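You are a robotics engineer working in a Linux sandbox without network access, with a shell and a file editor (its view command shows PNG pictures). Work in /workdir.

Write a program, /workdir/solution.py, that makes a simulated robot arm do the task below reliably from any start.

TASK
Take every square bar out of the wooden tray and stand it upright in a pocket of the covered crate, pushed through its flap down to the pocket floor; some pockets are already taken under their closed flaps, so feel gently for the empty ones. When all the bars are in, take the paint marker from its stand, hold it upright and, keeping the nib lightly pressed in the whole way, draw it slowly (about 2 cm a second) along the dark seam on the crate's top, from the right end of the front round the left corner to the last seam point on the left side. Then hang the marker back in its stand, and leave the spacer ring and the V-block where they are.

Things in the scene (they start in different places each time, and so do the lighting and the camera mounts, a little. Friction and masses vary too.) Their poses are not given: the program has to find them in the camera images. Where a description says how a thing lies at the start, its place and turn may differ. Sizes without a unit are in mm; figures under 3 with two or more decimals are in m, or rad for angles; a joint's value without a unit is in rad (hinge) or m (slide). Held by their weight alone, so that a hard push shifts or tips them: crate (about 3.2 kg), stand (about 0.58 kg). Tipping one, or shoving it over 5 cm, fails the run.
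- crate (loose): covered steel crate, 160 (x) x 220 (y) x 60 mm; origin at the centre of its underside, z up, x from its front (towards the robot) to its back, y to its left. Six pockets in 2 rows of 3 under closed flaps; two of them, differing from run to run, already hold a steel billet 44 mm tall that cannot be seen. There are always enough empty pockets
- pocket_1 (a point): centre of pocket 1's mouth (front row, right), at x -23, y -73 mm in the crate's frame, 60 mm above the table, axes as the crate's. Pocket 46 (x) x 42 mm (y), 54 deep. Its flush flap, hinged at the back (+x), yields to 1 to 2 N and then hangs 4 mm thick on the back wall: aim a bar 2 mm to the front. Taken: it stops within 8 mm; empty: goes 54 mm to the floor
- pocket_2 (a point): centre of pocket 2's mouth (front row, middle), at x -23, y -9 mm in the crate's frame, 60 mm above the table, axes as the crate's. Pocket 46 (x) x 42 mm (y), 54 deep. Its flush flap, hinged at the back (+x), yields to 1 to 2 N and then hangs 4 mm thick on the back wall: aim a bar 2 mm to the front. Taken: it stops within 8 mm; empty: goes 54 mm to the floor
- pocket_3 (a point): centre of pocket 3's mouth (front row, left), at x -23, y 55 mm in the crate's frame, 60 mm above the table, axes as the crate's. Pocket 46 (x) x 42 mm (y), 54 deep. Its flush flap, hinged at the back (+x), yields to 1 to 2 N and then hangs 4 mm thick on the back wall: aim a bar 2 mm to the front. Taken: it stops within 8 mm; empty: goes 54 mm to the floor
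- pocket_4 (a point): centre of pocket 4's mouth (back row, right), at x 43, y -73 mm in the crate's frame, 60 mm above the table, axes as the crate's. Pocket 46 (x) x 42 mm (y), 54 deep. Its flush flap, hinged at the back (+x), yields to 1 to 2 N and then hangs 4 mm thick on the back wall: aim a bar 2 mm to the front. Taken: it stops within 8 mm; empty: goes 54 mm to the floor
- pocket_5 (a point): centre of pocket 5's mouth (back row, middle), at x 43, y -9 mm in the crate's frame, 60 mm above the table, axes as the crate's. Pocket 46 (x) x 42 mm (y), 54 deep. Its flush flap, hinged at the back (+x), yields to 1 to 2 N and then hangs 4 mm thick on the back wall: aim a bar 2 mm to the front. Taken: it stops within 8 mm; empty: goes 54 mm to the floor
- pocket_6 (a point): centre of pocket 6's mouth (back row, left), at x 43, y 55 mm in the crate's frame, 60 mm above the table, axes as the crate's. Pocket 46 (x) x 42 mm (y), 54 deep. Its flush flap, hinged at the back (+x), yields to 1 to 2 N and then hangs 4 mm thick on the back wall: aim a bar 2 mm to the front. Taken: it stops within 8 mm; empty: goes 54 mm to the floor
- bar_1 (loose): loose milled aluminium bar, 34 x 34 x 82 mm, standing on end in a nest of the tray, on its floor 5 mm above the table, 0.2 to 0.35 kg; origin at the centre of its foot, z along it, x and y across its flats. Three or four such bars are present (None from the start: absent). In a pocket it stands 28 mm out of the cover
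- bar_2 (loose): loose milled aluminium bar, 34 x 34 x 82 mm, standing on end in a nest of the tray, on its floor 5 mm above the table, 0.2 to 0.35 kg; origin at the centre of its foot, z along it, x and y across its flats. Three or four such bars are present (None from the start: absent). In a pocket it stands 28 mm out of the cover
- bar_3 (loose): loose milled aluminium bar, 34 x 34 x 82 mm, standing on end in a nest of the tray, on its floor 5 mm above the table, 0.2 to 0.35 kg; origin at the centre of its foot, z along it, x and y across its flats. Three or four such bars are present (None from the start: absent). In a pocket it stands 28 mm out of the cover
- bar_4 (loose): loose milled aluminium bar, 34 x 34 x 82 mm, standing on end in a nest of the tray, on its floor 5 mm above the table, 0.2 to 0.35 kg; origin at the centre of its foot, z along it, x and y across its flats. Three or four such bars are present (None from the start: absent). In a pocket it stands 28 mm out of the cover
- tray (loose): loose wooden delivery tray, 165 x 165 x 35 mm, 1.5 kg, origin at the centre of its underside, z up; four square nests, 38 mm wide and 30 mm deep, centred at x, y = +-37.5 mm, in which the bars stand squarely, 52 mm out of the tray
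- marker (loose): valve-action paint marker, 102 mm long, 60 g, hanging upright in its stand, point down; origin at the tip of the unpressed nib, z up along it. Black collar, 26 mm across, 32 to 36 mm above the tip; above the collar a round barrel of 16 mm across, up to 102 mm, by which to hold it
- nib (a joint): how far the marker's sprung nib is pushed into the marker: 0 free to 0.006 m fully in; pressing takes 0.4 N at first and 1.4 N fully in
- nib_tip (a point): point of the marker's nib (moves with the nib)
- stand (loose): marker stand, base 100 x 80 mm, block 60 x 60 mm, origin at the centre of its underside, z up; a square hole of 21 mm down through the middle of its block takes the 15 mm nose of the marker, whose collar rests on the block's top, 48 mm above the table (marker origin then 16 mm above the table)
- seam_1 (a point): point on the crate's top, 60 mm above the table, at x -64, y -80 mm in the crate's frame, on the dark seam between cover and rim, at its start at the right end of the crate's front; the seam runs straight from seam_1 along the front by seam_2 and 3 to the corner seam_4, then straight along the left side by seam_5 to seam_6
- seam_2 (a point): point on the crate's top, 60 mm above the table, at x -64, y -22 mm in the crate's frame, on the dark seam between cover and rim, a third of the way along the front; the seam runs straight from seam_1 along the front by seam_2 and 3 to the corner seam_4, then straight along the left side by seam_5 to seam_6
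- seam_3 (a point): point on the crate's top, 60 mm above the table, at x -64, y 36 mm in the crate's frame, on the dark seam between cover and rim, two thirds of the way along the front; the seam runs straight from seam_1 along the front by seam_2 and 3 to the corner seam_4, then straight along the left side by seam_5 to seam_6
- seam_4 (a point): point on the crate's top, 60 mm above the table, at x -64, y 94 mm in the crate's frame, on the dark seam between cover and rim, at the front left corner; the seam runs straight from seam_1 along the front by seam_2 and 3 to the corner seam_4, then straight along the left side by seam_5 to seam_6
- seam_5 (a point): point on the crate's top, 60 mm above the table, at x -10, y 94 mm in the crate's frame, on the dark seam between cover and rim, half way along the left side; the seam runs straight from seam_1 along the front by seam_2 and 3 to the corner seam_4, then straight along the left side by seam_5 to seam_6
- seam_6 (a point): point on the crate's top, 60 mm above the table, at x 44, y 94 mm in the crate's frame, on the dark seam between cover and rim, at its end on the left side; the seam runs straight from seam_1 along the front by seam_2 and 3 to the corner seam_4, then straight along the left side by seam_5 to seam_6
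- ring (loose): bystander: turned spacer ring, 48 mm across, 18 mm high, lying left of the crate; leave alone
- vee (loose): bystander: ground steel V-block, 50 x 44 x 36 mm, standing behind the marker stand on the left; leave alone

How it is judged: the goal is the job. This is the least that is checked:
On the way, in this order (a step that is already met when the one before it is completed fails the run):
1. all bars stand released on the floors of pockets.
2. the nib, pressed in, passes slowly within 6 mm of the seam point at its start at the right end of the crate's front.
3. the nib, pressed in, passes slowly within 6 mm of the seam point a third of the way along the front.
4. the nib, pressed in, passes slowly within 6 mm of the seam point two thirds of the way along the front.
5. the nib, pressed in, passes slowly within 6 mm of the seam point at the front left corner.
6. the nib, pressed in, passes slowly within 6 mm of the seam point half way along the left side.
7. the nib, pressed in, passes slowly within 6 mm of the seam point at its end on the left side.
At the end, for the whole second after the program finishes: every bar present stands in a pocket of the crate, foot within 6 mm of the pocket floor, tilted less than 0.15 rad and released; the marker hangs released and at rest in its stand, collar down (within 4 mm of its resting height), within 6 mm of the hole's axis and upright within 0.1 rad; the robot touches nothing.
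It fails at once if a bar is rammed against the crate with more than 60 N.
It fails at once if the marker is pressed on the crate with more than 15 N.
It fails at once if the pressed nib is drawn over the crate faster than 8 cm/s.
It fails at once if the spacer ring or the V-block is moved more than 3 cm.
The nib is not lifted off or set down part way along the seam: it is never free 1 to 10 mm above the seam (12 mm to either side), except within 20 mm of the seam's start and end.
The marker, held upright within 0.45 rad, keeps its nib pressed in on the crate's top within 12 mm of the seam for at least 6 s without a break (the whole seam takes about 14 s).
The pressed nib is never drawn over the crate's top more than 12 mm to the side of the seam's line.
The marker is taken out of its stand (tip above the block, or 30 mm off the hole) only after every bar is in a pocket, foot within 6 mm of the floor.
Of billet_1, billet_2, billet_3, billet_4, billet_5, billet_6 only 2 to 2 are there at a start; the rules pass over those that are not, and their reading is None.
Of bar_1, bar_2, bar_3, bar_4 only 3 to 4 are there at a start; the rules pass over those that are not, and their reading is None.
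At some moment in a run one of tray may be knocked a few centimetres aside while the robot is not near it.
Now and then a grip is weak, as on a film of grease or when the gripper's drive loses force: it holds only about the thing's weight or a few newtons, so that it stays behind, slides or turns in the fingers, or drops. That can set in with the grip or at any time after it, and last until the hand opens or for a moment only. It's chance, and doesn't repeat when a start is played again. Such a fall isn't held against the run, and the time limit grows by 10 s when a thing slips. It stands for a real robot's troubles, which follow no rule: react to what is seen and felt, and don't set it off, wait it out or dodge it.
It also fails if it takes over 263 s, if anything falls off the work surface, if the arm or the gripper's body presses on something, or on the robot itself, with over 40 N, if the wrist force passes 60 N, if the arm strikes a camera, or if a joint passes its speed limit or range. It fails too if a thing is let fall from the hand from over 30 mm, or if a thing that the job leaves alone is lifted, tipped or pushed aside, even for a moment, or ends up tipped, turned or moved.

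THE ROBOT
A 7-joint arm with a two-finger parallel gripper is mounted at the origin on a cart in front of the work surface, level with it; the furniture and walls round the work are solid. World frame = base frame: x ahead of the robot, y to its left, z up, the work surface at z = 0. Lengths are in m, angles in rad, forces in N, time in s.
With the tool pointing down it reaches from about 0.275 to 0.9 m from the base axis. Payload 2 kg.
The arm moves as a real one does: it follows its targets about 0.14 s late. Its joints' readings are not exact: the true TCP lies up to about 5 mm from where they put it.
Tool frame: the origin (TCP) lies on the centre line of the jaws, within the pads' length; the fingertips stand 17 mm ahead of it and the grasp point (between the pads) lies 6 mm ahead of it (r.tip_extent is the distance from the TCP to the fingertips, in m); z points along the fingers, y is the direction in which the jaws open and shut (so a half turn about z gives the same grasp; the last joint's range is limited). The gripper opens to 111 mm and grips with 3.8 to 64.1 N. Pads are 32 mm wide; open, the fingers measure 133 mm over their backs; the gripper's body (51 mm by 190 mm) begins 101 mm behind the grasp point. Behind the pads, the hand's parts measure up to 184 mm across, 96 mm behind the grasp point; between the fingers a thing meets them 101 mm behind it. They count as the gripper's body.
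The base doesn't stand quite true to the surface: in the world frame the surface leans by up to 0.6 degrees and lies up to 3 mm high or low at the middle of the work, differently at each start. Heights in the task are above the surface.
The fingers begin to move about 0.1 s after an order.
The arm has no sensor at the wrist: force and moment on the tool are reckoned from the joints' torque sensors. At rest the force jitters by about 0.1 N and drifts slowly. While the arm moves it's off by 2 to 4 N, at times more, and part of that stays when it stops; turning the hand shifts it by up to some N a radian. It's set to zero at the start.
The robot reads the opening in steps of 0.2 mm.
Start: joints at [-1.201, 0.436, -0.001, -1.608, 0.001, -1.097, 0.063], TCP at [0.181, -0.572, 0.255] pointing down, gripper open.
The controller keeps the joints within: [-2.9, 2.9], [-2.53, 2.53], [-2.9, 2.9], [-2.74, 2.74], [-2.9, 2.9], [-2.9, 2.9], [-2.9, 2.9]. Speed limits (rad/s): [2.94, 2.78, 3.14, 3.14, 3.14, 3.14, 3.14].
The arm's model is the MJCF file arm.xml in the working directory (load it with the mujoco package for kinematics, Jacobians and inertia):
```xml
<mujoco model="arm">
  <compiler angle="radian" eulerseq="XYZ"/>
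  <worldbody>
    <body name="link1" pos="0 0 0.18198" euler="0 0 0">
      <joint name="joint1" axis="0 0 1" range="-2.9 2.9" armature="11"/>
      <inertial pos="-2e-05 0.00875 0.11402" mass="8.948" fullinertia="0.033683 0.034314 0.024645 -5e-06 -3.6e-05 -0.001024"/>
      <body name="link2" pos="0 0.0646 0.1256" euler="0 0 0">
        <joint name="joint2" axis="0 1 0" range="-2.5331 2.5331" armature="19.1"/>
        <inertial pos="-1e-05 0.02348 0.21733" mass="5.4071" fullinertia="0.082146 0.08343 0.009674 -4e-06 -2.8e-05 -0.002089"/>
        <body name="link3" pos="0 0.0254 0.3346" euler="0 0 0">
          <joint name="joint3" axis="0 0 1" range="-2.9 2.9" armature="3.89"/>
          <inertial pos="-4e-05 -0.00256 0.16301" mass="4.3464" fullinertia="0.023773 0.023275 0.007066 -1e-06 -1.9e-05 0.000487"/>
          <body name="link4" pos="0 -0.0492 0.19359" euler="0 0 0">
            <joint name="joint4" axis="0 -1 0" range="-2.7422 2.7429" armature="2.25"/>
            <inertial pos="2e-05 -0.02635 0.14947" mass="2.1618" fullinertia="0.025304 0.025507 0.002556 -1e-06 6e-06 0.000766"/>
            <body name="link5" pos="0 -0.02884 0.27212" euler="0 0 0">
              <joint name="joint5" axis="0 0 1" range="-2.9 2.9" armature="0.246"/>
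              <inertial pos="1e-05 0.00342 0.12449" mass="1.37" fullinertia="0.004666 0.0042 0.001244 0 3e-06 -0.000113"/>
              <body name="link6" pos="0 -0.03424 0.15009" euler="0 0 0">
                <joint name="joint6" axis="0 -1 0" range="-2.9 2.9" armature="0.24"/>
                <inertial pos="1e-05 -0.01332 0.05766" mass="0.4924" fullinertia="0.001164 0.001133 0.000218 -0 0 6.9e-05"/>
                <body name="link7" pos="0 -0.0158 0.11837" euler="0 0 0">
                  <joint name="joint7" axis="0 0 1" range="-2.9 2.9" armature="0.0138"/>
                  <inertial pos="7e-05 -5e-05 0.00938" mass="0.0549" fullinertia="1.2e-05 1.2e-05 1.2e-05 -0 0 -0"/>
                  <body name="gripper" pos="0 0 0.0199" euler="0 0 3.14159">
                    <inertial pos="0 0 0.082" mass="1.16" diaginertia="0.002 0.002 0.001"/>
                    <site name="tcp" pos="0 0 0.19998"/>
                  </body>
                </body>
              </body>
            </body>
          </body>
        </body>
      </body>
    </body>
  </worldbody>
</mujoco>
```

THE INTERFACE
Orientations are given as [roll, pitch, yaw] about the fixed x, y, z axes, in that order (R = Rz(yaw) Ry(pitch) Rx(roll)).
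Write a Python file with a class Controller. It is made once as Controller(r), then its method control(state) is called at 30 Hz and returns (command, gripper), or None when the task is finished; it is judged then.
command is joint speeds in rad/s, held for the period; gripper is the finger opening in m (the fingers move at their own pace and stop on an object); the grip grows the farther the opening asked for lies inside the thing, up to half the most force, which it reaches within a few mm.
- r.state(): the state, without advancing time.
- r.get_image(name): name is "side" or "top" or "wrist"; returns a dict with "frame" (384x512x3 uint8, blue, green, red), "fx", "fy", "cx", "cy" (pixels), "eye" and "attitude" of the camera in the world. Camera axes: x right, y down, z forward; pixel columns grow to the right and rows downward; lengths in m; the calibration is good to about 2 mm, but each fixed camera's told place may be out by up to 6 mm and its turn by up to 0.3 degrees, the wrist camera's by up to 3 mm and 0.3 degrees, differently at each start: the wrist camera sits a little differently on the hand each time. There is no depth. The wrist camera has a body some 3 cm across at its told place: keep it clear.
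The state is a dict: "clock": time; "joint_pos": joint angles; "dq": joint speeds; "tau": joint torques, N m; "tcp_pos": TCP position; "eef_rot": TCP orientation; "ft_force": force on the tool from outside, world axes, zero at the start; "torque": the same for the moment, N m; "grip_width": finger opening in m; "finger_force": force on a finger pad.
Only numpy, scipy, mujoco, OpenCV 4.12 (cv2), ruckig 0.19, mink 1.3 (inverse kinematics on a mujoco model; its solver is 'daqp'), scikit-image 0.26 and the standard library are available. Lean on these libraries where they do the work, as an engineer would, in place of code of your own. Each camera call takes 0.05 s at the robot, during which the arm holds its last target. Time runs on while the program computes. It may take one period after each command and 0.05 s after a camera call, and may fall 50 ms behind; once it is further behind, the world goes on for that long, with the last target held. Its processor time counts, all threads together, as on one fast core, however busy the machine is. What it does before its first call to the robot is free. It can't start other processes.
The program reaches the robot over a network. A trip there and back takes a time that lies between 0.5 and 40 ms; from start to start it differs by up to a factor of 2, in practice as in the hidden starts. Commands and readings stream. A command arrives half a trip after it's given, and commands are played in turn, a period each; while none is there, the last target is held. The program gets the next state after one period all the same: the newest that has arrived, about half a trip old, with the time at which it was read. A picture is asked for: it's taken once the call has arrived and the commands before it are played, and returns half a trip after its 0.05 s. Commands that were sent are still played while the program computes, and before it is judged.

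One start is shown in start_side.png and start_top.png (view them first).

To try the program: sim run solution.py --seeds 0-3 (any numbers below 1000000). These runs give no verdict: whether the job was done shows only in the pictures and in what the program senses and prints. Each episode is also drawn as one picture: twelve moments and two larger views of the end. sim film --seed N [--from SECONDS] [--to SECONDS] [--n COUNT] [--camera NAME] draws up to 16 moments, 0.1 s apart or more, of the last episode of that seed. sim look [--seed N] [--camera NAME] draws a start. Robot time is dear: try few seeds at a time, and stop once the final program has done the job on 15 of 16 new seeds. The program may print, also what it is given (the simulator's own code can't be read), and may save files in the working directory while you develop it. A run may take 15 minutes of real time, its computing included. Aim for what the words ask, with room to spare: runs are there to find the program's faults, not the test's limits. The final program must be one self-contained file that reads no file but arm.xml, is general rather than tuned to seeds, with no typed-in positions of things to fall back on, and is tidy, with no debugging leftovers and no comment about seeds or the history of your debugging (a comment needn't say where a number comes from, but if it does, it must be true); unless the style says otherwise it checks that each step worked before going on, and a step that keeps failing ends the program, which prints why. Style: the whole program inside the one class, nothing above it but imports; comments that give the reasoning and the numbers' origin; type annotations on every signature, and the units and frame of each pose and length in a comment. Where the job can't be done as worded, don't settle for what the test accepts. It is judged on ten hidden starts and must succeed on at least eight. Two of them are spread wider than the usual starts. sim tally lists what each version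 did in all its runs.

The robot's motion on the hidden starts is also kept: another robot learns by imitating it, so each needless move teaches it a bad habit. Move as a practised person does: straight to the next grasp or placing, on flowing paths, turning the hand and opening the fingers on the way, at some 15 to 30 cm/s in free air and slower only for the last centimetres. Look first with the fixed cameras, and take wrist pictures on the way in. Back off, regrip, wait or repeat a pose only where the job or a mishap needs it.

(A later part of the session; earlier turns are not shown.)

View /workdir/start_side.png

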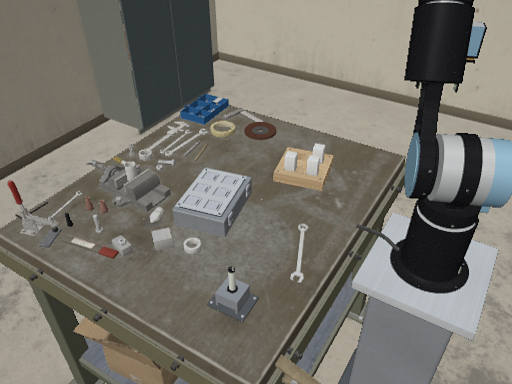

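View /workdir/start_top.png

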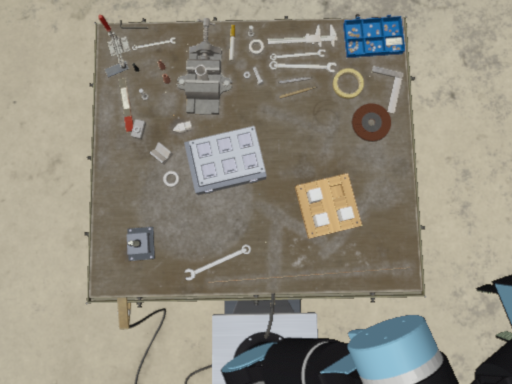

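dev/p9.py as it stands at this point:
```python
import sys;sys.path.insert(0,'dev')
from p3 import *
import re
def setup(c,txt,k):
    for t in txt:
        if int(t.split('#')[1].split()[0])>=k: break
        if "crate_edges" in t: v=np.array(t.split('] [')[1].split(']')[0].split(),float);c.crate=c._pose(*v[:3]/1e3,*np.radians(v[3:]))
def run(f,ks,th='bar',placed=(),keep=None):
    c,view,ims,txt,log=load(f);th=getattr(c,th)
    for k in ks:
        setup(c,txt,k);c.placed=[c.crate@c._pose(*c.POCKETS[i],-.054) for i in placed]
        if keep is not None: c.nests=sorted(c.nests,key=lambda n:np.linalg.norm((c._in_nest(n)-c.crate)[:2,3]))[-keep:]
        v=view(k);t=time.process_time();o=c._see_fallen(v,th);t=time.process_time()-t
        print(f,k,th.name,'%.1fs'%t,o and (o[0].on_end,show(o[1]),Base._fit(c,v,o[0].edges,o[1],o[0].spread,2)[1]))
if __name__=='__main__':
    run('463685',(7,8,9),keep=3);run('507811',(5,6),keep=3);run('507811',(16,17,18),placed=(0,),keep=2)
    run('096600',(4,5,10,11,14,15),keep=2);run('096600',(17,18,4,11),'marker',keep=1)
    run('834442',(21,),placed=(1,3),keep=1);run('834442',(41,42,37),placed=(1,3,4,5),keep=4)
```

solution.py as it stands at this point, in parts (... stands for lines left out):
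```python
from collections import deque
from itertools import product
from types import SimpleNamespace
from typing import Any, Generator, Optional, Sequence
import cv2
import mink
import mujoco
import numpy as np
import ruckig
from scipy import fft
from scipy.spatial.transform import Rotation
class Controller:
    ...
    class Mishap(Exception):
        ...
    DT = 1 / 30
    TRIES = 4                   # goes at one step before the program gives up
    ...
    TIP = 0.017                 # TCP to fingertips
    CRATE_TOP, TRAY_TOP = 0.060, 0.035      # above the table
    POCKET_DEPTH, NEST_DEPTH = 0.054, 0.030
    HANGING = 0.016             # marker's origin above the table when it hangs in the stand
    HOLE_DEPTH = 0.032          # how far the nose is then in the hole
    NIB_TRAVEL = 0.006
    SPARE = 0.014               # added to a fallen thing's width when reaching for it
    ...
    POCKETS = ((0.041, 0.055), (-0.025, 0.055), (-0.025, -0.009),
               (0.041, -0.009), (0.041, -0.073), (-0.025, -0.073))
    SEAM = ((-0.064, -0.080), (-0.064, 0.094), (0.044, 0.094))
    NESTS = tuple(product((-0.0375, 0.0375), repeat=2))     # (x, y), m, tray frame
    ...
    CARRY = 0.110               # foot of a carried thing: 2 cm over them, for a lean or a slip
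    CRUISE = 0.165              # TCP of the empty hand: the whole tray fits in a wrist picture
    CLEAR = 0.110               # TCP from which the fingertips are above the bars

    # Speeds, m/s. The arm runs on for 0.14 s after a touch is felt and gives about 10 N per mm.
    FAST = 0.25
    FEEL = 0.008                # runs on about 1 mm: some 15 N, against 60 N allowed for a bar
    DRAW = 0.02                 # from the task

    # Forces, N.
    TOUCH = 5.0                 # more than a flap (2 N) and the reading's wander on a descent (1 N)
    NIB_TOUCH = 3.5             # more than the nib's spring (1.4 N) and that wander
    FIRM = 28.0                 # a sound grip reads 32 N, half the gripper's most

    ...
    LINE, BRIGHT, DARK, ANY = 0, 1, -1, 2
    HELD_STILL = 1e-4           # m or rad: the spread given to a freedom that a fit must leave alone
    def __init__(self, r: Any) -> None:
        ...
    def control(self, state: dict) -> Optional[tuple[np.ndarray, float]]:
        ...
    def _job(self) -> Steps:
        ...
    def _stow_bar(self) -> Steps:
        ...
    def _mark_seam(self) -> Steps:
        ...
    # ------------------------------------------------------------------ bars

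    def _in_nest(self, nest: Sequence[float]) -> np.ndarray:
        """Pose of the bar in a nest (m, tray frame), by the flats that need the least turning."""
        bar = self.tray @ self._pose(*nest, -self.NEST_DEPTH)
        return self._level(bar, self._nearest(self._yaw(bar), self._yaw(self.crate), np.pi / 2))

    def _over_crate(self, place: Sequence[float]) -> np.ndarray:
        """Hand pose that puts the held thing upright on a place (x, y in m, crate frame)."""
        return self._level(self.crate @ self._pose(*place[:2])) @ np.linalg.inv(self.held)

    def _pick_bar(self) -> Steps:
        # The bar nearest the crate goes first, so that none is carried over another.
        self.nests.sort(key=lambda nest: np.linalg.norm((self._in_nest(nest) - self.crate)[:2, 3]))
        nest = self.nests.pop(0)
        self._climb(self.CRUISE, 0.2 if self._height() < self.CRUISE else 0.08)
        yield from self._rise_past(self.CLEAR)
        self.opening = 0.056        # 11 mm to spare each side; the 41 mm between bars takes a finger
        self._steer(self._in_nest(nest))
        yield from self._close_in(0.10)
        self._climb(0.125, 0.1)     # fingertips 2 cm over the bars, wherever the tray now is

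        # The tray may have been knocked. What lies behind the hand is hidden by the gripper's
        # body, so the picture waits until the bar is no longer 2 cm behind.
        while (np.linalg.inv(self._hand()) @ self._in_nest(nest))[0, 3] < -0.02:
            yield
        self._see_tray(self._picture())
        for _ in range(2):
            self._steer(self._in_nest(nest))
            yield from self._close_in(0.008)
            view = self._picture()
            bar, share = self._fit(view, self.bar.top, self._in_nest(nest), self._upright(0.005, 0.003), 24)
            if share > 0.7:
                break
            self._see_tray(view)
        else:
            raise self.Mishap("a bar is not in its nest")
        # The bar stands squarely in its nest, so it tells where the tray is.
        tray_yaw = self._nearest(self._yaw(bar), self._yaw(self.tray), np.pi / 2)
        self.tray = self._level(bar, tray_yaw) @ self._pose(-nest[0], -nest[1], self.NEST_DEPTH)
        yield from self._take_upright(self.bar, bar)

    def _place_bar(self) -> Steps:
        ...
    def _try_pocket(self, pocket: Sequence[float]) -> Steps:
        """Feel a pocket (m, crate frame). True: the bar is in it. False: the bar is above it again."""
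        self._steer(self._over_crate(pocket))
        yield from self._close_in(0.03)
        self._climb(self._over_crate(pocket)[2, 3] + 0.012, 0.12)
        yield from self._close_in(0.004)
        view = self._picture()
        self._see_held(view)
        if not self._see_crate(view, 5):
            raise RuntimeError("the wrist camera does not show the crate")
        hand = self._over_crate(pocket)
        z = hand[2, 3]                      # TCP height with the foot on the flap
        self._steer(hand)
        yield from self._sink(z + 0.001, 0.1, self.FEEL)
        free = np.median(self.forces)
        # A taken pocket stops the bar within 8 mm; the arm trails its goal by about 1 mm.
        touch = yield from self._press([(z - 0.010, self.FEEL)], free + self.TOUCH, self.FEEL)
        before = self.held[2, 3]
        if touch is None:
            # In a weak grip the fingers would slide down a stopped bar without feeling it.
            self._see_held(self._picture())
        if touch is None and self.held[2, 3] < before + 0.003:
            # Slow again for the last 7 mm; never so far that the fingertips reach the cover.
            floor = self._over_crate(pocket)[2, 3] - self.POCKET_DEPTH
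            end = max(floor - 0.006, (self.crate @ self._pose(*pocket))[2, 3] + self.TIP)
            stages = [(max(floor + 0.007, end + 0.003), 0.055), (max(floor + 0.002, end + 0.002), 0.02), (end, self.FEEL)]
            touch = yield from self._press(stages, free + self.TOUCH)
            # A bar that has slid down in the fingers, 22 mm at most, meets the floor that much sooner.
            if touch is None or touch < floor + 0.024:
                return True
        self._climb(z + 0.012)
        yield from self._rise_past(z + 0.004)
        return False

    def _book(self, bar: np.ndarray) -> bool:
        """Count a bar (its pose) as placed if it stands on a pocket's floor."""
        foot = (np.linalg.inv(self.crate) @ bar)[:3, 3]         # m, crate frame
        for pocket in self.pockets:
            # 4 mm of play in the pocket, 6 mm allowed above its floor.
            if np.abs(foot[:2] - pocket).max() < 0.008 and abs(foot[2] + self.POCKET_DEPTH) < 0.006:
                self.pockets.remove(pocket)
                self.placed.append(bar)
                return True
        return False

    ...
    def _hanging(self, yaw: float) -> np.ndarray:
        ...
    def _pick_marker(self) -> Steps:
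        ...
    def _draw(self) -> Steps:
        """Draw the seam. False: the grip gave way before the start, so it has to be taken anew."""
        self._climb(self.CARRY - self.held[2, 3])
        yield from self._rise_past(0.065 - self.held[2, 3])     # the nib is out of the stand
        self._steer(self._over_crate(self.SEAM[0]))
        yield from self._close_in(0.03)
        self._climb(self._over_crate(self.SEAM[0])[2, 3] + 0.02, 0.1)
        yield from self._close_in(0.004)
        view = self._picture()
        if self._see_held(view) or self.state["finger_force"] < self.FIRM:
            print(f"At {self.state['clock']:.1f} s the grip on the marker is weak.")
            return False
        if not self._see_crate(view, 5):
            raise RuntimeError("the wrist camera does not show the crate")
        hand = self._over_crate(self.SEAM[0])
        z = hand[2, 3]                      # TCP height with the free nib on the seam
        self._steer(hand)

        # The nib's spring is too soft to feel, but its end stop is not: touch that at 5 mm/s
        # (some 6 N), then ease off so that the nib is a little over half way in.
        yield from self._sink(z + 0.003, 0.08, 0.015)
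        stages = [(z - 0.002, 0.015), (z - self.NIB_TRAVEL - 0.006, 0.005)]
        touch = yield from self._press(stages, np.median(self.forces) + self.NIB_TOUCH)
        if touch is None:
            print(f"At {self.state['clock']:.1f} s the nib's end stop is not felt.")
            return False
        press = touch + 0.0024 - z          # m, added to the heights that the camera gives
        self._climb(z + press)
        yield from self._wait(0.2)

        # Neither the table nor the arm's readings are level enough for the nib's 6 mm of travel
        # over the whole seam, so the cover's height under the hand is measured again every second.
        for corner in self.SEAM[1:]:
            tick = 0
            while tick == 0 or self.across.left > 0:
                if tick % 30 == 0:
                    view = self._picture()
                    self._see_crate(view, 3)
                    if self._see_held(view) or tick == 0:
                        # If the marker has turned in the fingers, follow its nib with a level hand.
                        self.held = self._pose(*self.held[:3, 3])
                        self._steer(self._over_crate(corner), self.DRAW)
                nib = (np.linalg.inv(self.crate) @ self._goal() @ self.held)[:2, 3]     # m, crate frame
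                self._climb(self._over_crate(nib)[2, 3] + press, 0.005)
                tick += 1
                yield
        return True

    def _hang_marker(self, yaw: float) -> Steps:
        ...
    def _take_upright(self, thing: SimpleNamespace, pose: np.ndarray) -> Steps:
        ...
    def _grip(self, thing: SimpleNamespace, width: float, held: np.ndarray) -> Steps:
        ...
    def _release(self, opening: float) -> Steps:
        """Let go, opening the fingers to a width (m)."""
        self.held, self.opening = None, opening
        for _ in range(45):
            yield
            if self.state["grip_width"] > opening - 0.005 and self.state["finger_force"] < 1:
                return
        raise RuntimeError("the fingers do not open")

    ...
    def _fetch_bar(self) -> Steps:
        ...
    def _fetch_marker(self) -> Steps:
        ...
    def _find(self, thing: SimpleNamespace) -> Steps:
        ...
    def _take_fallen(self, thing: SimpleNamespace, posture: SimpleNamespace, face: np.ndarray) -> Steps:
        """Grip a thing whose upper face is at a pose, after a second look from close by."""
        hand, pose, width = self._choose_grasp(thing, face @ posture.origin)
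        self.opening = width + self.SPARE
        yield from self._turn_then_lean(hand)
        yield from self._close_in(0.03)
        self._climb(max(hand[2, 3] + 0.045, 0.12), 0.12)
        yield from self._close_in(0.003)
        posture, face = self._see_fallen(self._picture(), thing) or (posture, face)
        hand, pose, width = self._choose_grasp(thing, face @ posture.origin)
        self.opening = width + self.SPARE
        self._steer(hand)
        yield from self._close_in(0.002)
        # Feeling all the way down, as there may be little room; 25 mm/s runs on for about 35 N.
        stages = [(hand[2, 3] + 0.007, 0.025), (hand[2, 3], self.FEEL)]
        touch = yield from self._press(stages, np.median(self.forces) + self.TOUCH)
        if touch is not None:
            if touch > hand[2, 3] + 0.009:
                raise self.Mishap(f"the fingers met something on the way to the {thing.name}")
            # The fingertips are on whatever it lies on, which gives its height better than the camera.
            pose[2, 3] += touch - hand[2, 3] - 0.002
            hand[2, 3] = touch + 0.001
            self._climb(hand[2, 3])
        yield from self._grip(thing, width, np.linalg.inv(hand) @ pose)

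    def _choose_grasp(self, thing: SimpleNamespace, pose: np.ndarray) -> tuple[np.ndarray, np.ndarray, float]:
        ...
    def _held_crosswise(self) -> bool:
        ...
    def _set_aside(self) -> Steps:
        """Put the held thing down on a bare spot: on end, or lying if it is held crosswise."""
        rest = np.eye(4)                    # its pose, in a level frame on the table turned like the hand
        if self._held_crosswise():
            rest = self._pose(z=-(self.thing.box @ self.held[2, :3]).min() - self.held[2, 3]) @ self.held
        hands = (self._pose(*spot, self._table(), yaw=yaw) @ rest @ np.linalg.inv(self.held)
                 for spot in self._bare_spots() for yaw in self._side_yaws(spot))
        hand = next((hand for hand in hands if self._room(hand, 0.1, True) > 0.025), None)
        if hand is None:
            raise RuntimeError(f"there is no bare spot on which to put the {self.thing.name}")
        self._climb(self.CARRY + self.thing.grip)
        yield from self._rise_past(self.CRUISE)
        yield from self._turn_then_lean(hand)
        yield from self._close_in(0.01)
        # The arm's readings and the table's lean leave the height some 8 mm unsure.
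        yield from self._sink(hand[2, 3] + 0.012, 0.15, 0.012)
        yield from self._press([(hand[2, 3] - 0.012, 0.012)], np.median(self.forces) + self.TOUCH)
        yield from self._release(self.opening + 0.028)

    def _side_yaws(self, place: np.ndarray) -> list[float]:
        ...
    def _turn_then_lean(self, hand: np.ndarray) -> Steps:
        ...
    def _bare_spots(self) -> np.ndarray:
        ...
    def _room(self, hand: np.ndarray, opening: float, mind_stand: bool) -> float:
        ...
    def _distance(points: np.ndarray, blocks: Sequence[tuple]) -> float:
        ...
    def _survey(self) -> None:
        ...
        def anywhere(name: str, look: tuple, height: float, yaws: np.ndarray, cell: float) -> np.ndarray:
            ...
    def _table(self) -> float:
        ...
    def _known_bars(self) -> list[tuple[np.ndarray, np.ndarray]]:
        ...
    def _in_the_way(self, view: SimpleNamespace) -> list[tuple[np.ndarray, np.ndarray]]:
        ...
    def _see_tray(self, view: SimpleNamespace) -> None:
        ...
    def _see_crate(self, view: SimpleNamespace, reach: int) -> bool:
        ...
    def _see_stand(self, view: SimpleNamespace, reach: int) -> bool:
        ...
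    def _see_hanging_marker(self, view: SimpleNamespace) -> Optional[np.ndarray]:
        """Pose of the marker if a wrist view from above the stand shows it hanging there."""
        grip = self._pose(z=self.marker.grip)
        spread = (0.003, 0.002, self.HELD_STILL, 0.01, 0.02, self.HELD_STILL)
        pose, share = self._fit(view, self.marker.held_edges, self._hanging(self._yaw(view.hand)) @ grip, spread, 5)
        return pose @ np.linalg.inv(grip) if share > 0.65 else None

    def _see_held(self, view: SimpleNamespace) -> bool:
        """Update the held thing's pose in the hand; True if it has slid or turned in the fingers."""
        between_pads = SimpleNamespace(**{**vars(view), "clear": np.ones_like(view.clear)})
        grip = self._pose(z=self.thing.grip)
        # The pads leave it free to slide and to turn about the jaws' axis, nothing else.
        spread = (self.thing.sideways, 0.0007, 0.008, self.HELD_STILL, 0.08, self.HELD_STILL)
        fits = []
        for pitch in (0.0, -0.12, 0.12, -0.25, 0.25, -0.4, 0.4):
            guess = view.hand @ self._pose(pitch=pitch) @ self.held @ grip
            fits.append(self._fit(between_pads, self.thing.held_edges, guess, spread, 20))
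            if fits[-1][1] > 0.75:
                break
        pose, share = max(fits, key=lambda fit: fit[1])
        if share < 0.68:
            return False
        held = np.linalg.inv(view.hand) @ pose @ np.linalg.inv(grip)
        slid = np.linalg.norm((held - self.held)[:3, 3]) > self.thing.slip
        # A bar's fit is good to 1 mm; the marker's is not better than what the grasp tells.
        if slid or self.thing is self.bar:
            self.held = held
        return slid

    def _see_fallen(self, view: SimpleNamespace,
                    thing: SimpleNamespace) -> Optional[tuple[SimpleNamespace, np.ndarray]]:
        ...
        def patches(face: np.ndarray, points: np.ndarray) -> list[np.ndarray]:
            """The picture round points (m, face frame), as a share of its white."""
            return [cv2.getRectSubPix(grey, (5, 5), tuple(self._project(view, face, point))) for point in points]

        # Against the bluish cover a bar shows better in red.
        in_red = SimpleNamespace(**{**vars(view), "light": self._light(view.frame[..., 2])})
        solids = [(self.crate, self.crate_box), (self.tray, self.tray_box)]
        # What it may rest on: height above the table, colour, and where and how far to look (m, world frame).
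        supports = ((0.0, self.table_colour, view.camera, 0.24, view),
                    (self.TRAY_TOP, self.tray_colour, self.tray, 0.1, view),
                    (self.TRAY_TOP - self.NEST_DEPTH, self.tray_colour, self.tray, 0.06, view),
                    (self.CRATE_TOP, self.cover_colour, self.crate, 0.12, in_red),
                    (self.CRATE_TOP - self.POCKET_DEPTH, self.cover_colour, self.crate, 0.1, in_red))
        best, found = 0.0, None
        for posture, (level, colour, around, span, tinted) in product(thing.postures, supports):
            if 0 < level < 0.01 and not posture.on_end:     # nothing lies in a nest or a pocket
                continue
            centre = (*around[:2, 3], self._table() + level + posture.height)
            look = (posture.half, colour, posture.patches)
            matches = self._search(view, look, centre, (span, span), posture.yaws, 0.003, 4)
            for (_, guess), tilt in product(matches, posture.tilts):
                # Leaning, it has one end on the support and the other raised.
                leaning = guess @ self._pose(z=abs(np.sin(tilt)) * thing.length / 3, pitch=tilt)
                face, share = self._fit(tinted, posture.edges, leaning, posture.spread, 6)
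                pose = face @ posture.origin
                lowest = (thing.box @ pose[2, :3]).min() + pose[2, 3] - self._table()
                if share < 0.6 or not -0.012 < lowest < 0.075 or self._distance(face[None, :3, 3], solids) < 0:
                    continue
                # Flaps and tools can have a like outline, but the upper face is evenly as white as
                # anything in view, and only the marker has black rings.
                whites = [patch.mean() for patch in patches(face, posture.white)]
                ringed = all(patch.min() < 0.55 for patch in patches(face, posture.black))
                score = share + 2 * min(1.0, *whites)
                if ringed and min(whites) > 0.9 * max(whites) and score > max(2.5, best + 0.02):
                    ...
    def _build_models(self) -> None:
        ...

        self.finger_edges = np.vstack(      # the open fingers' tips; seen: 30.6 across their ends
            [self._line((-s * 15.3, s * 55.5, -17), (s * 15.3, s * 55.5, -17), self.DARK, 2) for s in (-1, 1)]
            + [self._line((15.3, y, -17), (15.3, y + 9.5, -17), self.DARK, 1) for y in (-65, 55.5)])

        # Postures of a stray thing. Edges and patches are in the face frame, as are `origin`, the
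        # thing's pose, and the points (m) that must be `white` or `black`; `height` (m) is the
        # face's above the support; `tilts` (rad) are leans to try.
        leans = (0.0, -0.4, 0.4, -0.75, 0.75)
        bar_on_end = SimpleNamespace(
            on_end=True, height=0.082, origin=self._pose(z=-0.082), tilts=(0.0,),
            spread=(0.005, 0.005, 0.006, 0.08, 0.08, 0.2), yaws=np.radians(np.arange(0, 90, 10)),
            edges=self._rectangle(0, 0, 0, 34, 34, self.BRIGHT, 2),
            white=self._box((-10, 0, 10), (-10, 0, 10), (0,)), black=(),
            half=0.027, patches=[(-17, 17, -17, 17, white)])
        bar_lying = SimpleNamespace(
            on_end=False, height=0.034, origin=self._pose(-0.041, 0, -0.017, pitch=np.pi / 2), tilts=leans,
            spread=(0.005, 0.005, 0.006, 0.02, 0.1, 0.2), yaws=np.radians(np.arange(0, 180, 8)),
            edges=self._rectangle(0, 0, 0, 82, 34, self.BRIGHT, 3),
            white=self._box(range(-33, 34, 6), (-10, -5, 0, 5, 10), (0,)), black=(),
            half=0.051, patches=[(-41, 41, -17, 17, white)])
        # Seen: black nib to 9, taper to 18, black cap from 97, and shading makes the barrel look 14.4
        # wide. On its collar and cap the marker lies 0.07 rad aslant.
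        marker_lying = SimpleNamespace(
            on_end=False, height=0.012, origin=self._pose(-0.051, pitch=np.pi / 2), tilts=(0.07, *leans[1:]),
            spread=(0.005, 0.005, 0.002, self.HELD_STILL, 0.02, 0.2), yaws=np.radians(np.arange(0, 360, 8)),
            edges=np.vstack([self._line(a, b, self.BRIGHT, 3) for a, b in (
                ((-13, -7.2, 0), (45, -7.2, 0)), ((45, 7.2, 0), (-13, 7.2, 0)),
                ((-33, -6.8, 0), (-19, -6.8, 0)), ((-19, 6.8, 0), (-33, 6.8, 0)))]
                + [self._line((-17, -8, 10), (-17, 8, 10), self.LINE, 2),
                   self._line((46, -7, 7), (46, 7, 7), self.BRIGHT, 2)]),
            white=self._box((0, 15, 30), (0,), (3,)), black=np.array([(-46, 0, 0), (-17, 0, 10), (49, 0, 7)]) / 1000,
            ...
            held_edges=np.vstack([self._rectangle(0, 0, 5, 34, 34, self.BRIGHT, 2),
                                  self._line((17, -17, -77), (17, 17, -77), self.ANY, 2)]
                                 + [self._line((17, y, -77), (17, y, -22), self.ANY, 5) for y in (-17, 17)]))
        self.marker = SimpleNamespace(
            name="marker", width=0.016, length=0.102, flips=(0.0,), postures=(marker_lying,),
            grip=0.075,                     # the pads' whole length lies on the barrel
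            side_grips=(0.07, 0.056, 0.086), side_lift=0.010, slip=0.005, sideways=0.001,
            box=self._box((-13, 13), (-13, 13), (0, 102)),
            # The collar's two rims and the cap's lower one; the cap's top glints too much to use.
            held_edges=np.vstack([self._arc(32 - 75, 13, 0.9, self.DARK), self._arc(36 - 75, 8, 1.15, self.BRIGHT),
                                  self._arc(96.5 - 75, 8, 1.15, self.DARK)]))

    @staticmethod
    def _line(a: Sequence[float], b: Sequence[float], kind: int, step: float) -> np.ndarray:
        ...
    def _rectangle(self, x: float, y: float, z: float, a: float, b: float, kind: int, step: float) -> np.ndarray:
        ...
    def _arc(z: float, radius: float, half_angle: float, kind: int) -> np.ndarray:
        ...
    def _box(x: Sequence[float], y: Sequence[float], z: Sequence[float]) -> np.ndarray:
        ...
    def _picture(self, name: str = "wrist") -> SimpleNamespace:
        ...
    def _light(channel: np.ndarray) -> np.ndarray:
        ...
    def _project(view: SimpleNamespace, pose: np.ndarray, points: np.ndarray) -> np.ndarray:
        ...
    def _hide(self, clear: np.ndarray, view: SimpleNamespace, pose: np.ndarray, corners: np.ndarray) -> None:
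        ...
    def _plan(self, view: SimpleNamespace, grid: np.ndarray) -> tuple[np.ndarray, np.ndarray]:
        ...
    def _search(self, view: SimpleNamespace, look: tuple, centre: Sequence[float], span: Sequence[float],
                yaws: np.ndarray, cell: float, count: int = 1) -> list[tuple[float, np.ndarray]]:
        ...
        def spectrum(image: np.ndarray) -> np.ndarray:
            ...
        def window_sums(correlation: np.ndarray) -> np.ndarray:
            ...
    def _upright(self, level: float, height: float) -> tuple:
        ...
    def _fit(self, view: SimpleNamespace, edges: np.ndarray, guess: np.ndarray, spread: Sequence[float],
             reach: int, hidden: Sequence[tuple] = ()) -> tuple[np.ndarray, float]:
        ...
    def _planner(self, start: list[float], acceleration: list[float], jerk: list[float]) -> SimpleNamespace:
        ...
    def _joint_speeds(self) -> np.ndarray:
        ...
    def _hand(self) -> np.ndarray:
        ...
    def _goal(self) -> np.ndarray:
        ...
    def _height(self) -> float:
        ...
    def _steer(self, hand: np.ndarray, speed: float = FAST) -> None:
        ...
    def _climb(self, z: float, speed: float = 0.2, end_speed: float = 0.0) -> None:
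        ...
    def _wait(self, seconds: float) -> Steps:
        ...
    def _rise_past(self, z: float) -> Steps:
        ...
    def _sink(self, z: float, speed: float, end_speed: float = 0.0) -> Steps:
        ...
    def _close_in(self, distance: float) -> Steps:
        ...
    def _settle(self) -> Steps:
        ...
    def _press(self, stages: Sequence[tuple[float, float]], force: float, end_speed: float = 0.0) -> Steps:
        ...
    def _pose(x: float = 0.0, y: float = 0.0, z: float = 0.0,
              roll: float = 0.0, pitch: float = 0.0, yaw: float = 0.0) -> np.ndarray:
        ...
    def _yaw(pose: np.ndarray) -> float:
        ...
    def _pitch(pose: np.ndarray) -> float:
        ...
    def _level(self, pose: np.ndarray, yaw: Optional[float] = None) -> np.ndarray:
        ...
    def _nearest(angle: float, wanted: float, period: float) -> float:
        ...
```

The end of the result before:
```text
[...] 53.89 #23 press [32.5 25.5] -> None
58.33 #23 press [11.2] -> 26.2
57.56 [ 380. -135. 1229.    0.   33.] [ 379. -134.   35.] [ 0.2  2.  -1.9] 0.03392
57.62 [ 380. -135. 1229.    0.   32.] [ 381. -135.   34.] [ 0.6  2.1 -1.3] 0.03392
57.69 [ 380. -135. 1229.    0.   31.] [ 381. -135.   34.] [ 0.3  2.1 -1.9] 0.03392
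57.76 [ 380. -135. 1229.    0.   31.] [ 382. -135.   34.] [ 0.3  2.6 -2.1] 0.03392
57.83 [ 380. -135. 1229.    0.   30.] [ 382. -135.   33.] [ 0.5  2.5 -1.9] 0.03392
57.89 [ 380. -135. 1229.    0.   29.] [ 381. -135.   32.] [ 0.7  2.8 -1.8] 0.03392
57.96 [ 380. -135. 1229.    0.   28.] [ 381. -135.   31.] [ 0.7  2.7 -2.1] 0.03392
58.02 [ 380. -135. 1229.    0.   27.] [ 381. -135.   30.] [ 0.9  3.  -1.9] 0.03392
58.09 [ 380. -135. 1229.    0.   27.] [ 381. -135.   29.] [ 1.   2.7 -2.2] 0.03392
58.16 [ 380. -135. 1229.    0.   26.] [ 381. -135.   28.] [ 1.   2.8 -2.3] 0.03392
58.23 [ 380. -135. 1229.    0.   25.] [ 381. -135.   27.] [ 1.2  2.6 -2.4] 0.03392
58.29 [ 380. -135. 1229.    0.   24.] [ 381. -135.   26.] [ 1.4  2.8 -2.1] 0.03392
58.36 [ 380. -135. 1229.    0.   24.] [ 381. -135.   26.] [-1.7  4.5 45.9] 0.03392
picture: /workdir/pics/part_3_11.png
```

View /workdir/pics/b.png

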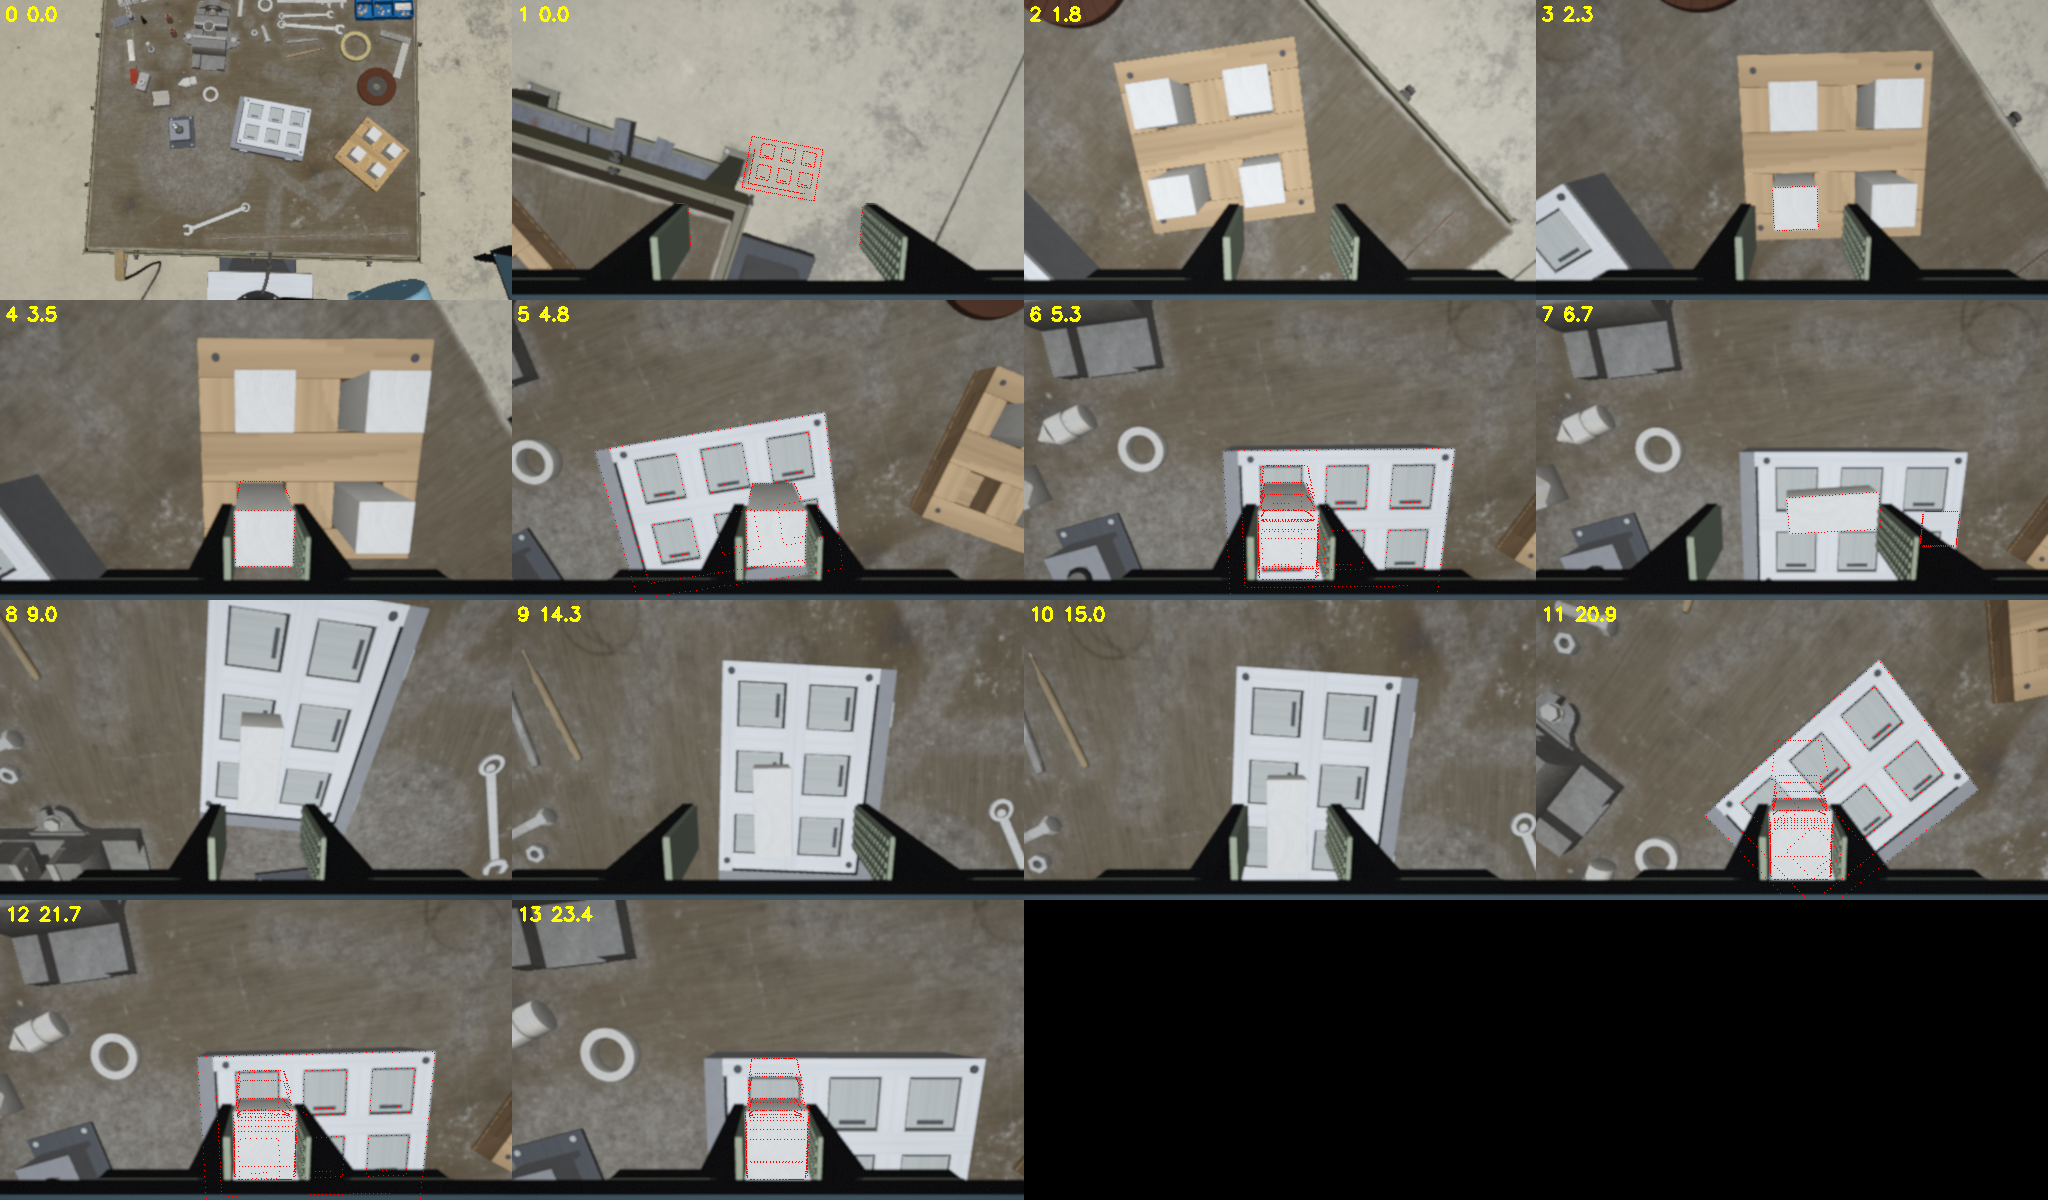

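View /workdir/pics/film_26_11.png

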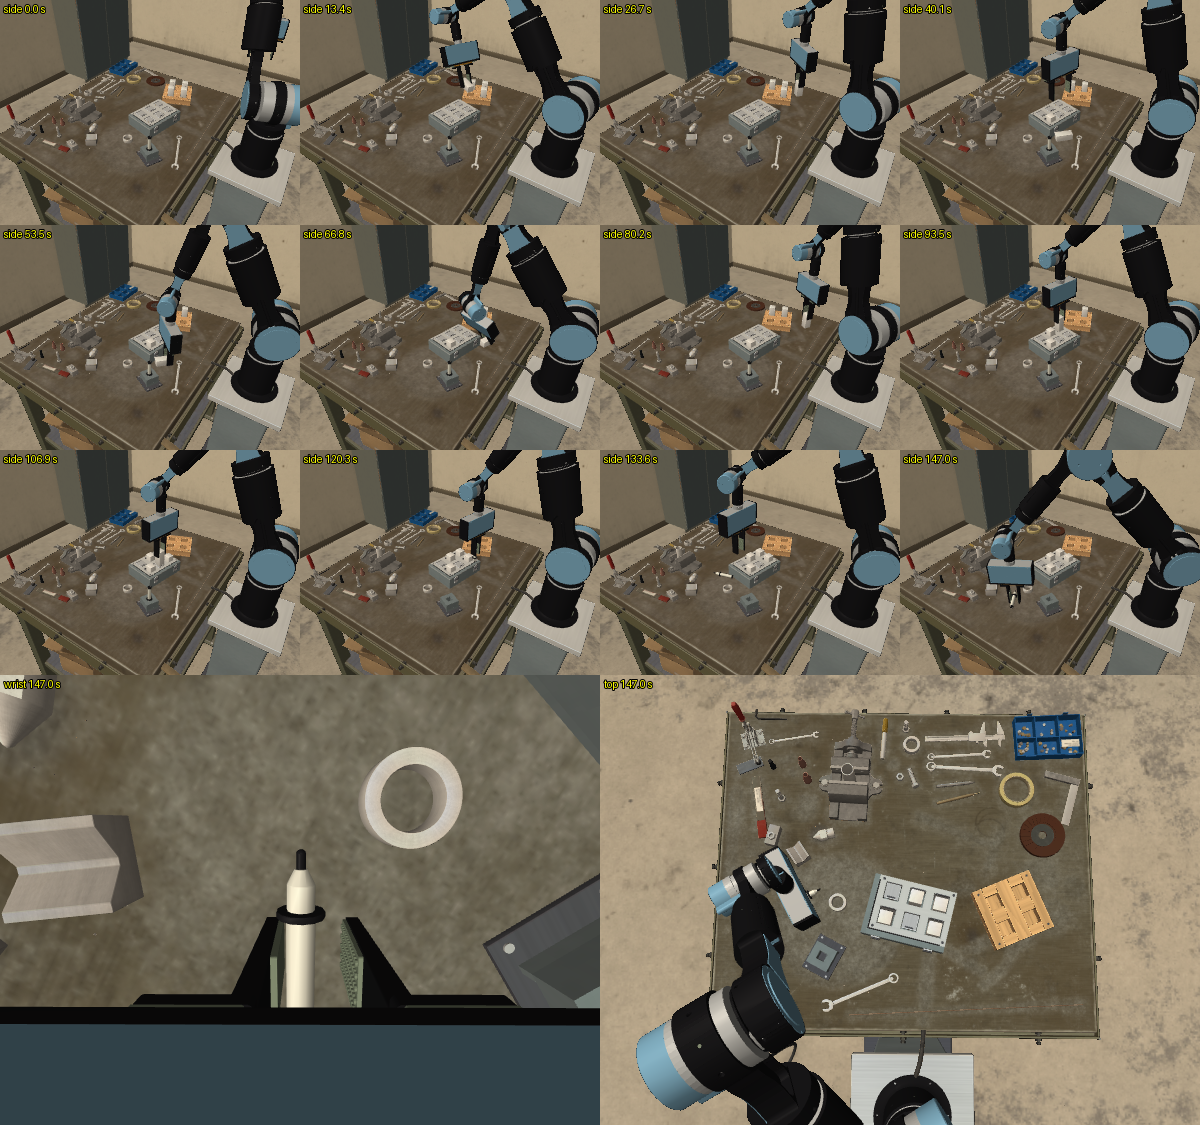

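```bash
cd /workdir; python - <<'E'
exec(open('dev/ed.py').read())
between("                # Leaning, it has one end","                # Flaps and tools",'''                # Leaning, it has one end on the support and the other raised by an unknown amount.
                leaning = guess @ self._pose(z=abs(np.sin(tilt)) * thing.length / 2, pitch=tilt + posture.tilt)
                spread = (0.005, 0.005, 0.006, 0.02, 0.1, 0.2) if tilt else posture.spread
                face, share = self._fit(tinted, posture.edges, leaning, spread, 6)
                # Its apparent size tells its distance poorly, so it is slid along the line of sight
                # until it rests on the support.
                pose, sight = face @ posture.origin, face[:3, 3] - view.camera[:3, 3]
                gap = (thing.box @ pose[2, :3]).min() + pose[2, 3] - self._table() - level
                face[:3, 3] -= sight * gap / sight[2]
                if share < 0.6 or abs(gap) > 0.015 or self._distance(face[None, :3, 3], solids) < 0:
                    continue
''')
rep("score = share + 2 * min(1.0, *whites)","score = share + 2 * min(1.0, *whites) - 0.15 * (tilt != 0)      # a lean is the rarer case")
rep("score > max(2.5, best + 0.02)","score > max(2.45, best)")
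rep("# face's above the support; `tilts` (rad) are leans to try.","# face's above the support, `tilt` (rad) its slope there, and `tilts` are further leans to try.")
rep("origin=self._pose(z=-0.082), tilts=(0.0,),\n            spread=(0.005, 0.005, 0.006, 0.08, 0.08, 0.2)","origin=self._pose(z=-0.082), tilt=0.0, tilts=(0.0,),\n            spread=(0.005, 0.005, 0.003, 0.05, 0.05, 0.2)")
rep("origin=self._pose(-0.041, 0, -0.017, pitch=np.pi / 2), tilts=leans,\n            spread=(0.005, 0.005, 0.006, 0.02, 0.1, 0.2)","origin=self._pose(-0.041, 0, -0.017, pitch=np.pi / 2),\n            tilt=0.0, tilts=leans, spread=flat")
rep("tilts=(0.07, *leans[1:]),\n            spread=(0.005, 0.005, 0.002, self.HELD_STILL, 0.02, 0.2)","\n            tilt=0.07, tilts=leans, spread=flat")
s=s.replace("np.pi / 2), \n","np.pi / 2),\n")
rep("        leans = (0.0, -0.4, 0.4, -0.75, 0.75)\n","        leans, flat = (0.0, -0.4, 0.4, -0.75, 0.75), (0.005, 0.005, 0.001, self.HELD_STILL, self.HELD_STILL, 0.2)\n")
rep("box=self._box((-13, 13), (-13, 13), (0, 102)),","box=np.vstack([self._box((-r, r), (-r, r), (z,)) for r, z in ((3, 0), (13, 34), (8, 102))]),")
rep(''' and self.state["finger_force"] < 1:''',":")
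between("        # Feeling all the way down","        touch =",'''        # Feeling all the way down, as there may be little room, and creeping near the hard table.
        stages = [(hand[2, 3] + 0.012, 0.025), (hand[2, 3], self.CREEP)]
''')
rep("if touch > hand[2, 3] + 0.009:","if touch > hand[2, 3] + 0.01:")
between("        yield from self._sink(hand[2, 3] + 0.012, 0.15, 0.012)","        yield from self._release(self.opening",'''        yield from self._sink(hand[2, 3] + 0.025, 0.15, 0.025)
        stages = [(hand[2, 3] + 0.01, 0.025), (hand[2, 3] - 0.008, self.CREEP)]
        yield from self._press(stages, np.median(self.forces) + self.TOUCH)
''')
rep("    DRAW = 0.02 ","    CREEP = 0.005               # for the nib's end stop (15 N allowed) and for the unyielding table\n    DRAW = 0.02 ")
rep("(z - self.NIB_TRAVEL - 0.006, 0.005)]","(z - self.NIB_TRAVEL - 0.006, self.CREEP)]")
rep("touch that at 5 mm/s\n        # (some 6 N), then ease off","touch that\n        # (some 6 N), then ease off")
between("        press = touch + 0.0024 - z","        return True",'''        self._climb(touch + 0.0024)
        yield from self._wait(0.2)
        # From here on the marker counts as a point: the spot on the cover under the nib, hand frame.
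        nib = self._pose(*self.held[:2, 3], self.held[2, 3] + z - touch - 0.0024)

        # Neither the table nor the arm's readings are level enough for the nib's 6 mm of travel
        # over the whole seam, so the cover's height under the hand is measured again every second.
        for corner in self.SEAM[1:]:
            tick = 0
            while tick == 0 or self.across.left > 0:
                if tick % 30 == 0:
                    view = self._picture()
                    self._see_crate(view, 3)
                    if self._see_held(view, True) or tick == 0:
                        nib[:2, 3] = self.held[:2, 3]       # it may have turned in the fingers
                        self._steer(self._over_crate(corner, nib), self.DRAW)
                here = (np.linalg.inv(self.crate) @ self._goal() @ nib)[:2, 3]      # m, crate frame
                self._climb(self._over_crate(here, nib)[2, 3], self.CREEP)
                tick += 1
                yield
''')
between("    def _over_crate(","    def _pick_bar",'''    def _over_crate(self, place: Sequence[float], held: Optional[np.ndarray] = None) -> np.ndarray:
        """Hand pose that puts the held thing, or another pose in the hand frame, upright on a place.

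        The place is (x, y) in m, crate frame.
        """
        return self._level(self.crate @ self._pose(*place)) @ np.linalg.inv(self.held if held is None else held)

''')
rep('''    def _see_held(self, view: SimpleNamespace) -> bool:
        """Update the held thing's pose in the hand; True if it has slid or turned in the fingers."""''','''    def _see_held(self, view: SimpleNamespace, supported: bool = False) -> bool:
        """Update the held thing's pose in the hand; True if it has slid or turned in the fingers."""''')
rep('''        # The pads leave it free to slide and to turn about the jaws' axis, nothing else.
        spread = (self.thing.sideways, 0.0007, 0.008, self.HELD_STILL, 0.08, self.HELD_STILL)
''','''        # The pads leave it free to slide and to turn about the jaws' axis, nothing else. Standing
        # on something, it cannot slide down but may be dragged sideways.
        slides = (0.004, 0.0007, self.HELD_STILL) if supported else (self.thing.sideways, 0.0007, 0.008)
        spread = (*slides, self.HELD_STILL, 0.08, self.HELD_STILL)
''')
save()
E
cat >> dev/p9.py <<'E'
    run('173646',(7,8,9,10),keep=3);run('441560',(5,6,8,9),keep=3);run('298996',(22,23),keep=1)
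E
python dev/p9.py | sed 's/np.float64//;s/array//'; sim film --seed 11 --from 146 --to 147 --n 4
```

View /workdir/pics/part_3_11.png

```text
463685 7 bar 1.4s (False, ([618.9,  -0.7,  96.2,   0. ,   0. ,  83.8]), (0.7384615384615385))
463685 8 bar 1.3s (False, ([621.6,   3.2, 111.6,   3.4,  26.1,  87.9]), (0.5921052631578947))
463685 9 bar 1.2s (False, ([619.2,  -0.3,  96.2,   0. ,  -0. ,  83.8]), (0.868421052631579))
507811 5 bar 1.3s (True, ([ 489.3, -173.7,   82.2,   -0.2,   -0.4,   78.8]), (1.0))
507811 6 bar 1.2s (True, ([ 490.8, -175.3,   82.7,   -1.6,    0.8,   78.9]), (1.0))
507811 16 bar 1.0s (True, ([488.9,  95.2,  89.3,   1. ,  -1. ,  81.8]), (0.8382352941176471))
507811 17 bar 1.0s (True, ([489.4,  96. ,  89.2,  -1.3,   0.5,  81.4]), (0.8235294117647058))
507811 18 bar 1.2s (True, ([489.2,  94.9,  89.8,  -2.5,   1.6,  82.2]), (1.0))
096600 4 bar 0.9s (False, ([559.4, -25.3,  34. ,   0. ,  -0. , 106.1]), (1.0))
096600 5 bar 1.1s (False, ([559.6, -24.6,  34. ,   0. ,  -0. , 106.2]), (1.0))
096600 10 bar 1.1s (False, ([674.2,  65.4,  94. ,  -0. ,  -0. ,  14.3]), (0.9078947368421053))
096600 11 bar 1.0s (False, ([674.1,  66.3,  94. ,  -0. ,  -0. ,  14.4]), (0.9473684210526315))
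096600 14 bar 0.9s None
096600 15 bar 1.0s None
096600 17 marker 1.1s (False, ([507.1, 182.5,  11.8,   0.1,   4. , -54.7]), (0.8524590163934426))
096600 18 marker 1.1s (False, ([506.7, 183.3,  11.8,   0.1,   4. , -54.7]), (0.8852459016393442))
096600 4 marker 0.7s None
096600 11 marker 0.7s None
834442 21 bar 1.1s (True, ([ 592.2, -236.2,   81.8,    0. ,    0.5,   25.8]), (1.0))
834442 41 bar 1.1s None
834442 42 bar 1.0s None
834442 37 bar 1.0s None
173646 7 bar 1.0s (False, ([618.9,  -0.7,  96.2,   0. ,   0. ,  83.8]), (0.7384615384615385))
173646 8 bar 1.0s None
173646 9 bar 1.0s (True, ([618.4, -23.6,  90.6,  -0.7,   0.5,  83.8]), (0.5441176470588235))
173646 10 bar 1.2s None
441560 5 bar 1.2s None
441560 6 bar 1.2s (False, ([ 495.1, -120.2,   34. ,    0. ,   -0. ,   69.9]), (0.9701492537313433))
441560 8 bar 1.0s (True, ([ 441.4, -128. ,   82.3,   -0.7,   -0.3,   73.2]), (1.0))
441560 9 bar 1.1s (True, ([ 441. , -128.1,   82.3,   -0.1,   -0.8,   73.4]), (1.0))
298996 22 bar 0.8s (True, ([502.7,  73.3,  86.3,  -0.9,  -0.7,  75.3]), (0.9705882352941176))
298996 23 bar 1.0s (True, ([501.6,  74.4,  86.6,  -1.7,  -0.9,  76.1]), (1.0))
picture: /workdir/pics/part_4_11.png
```

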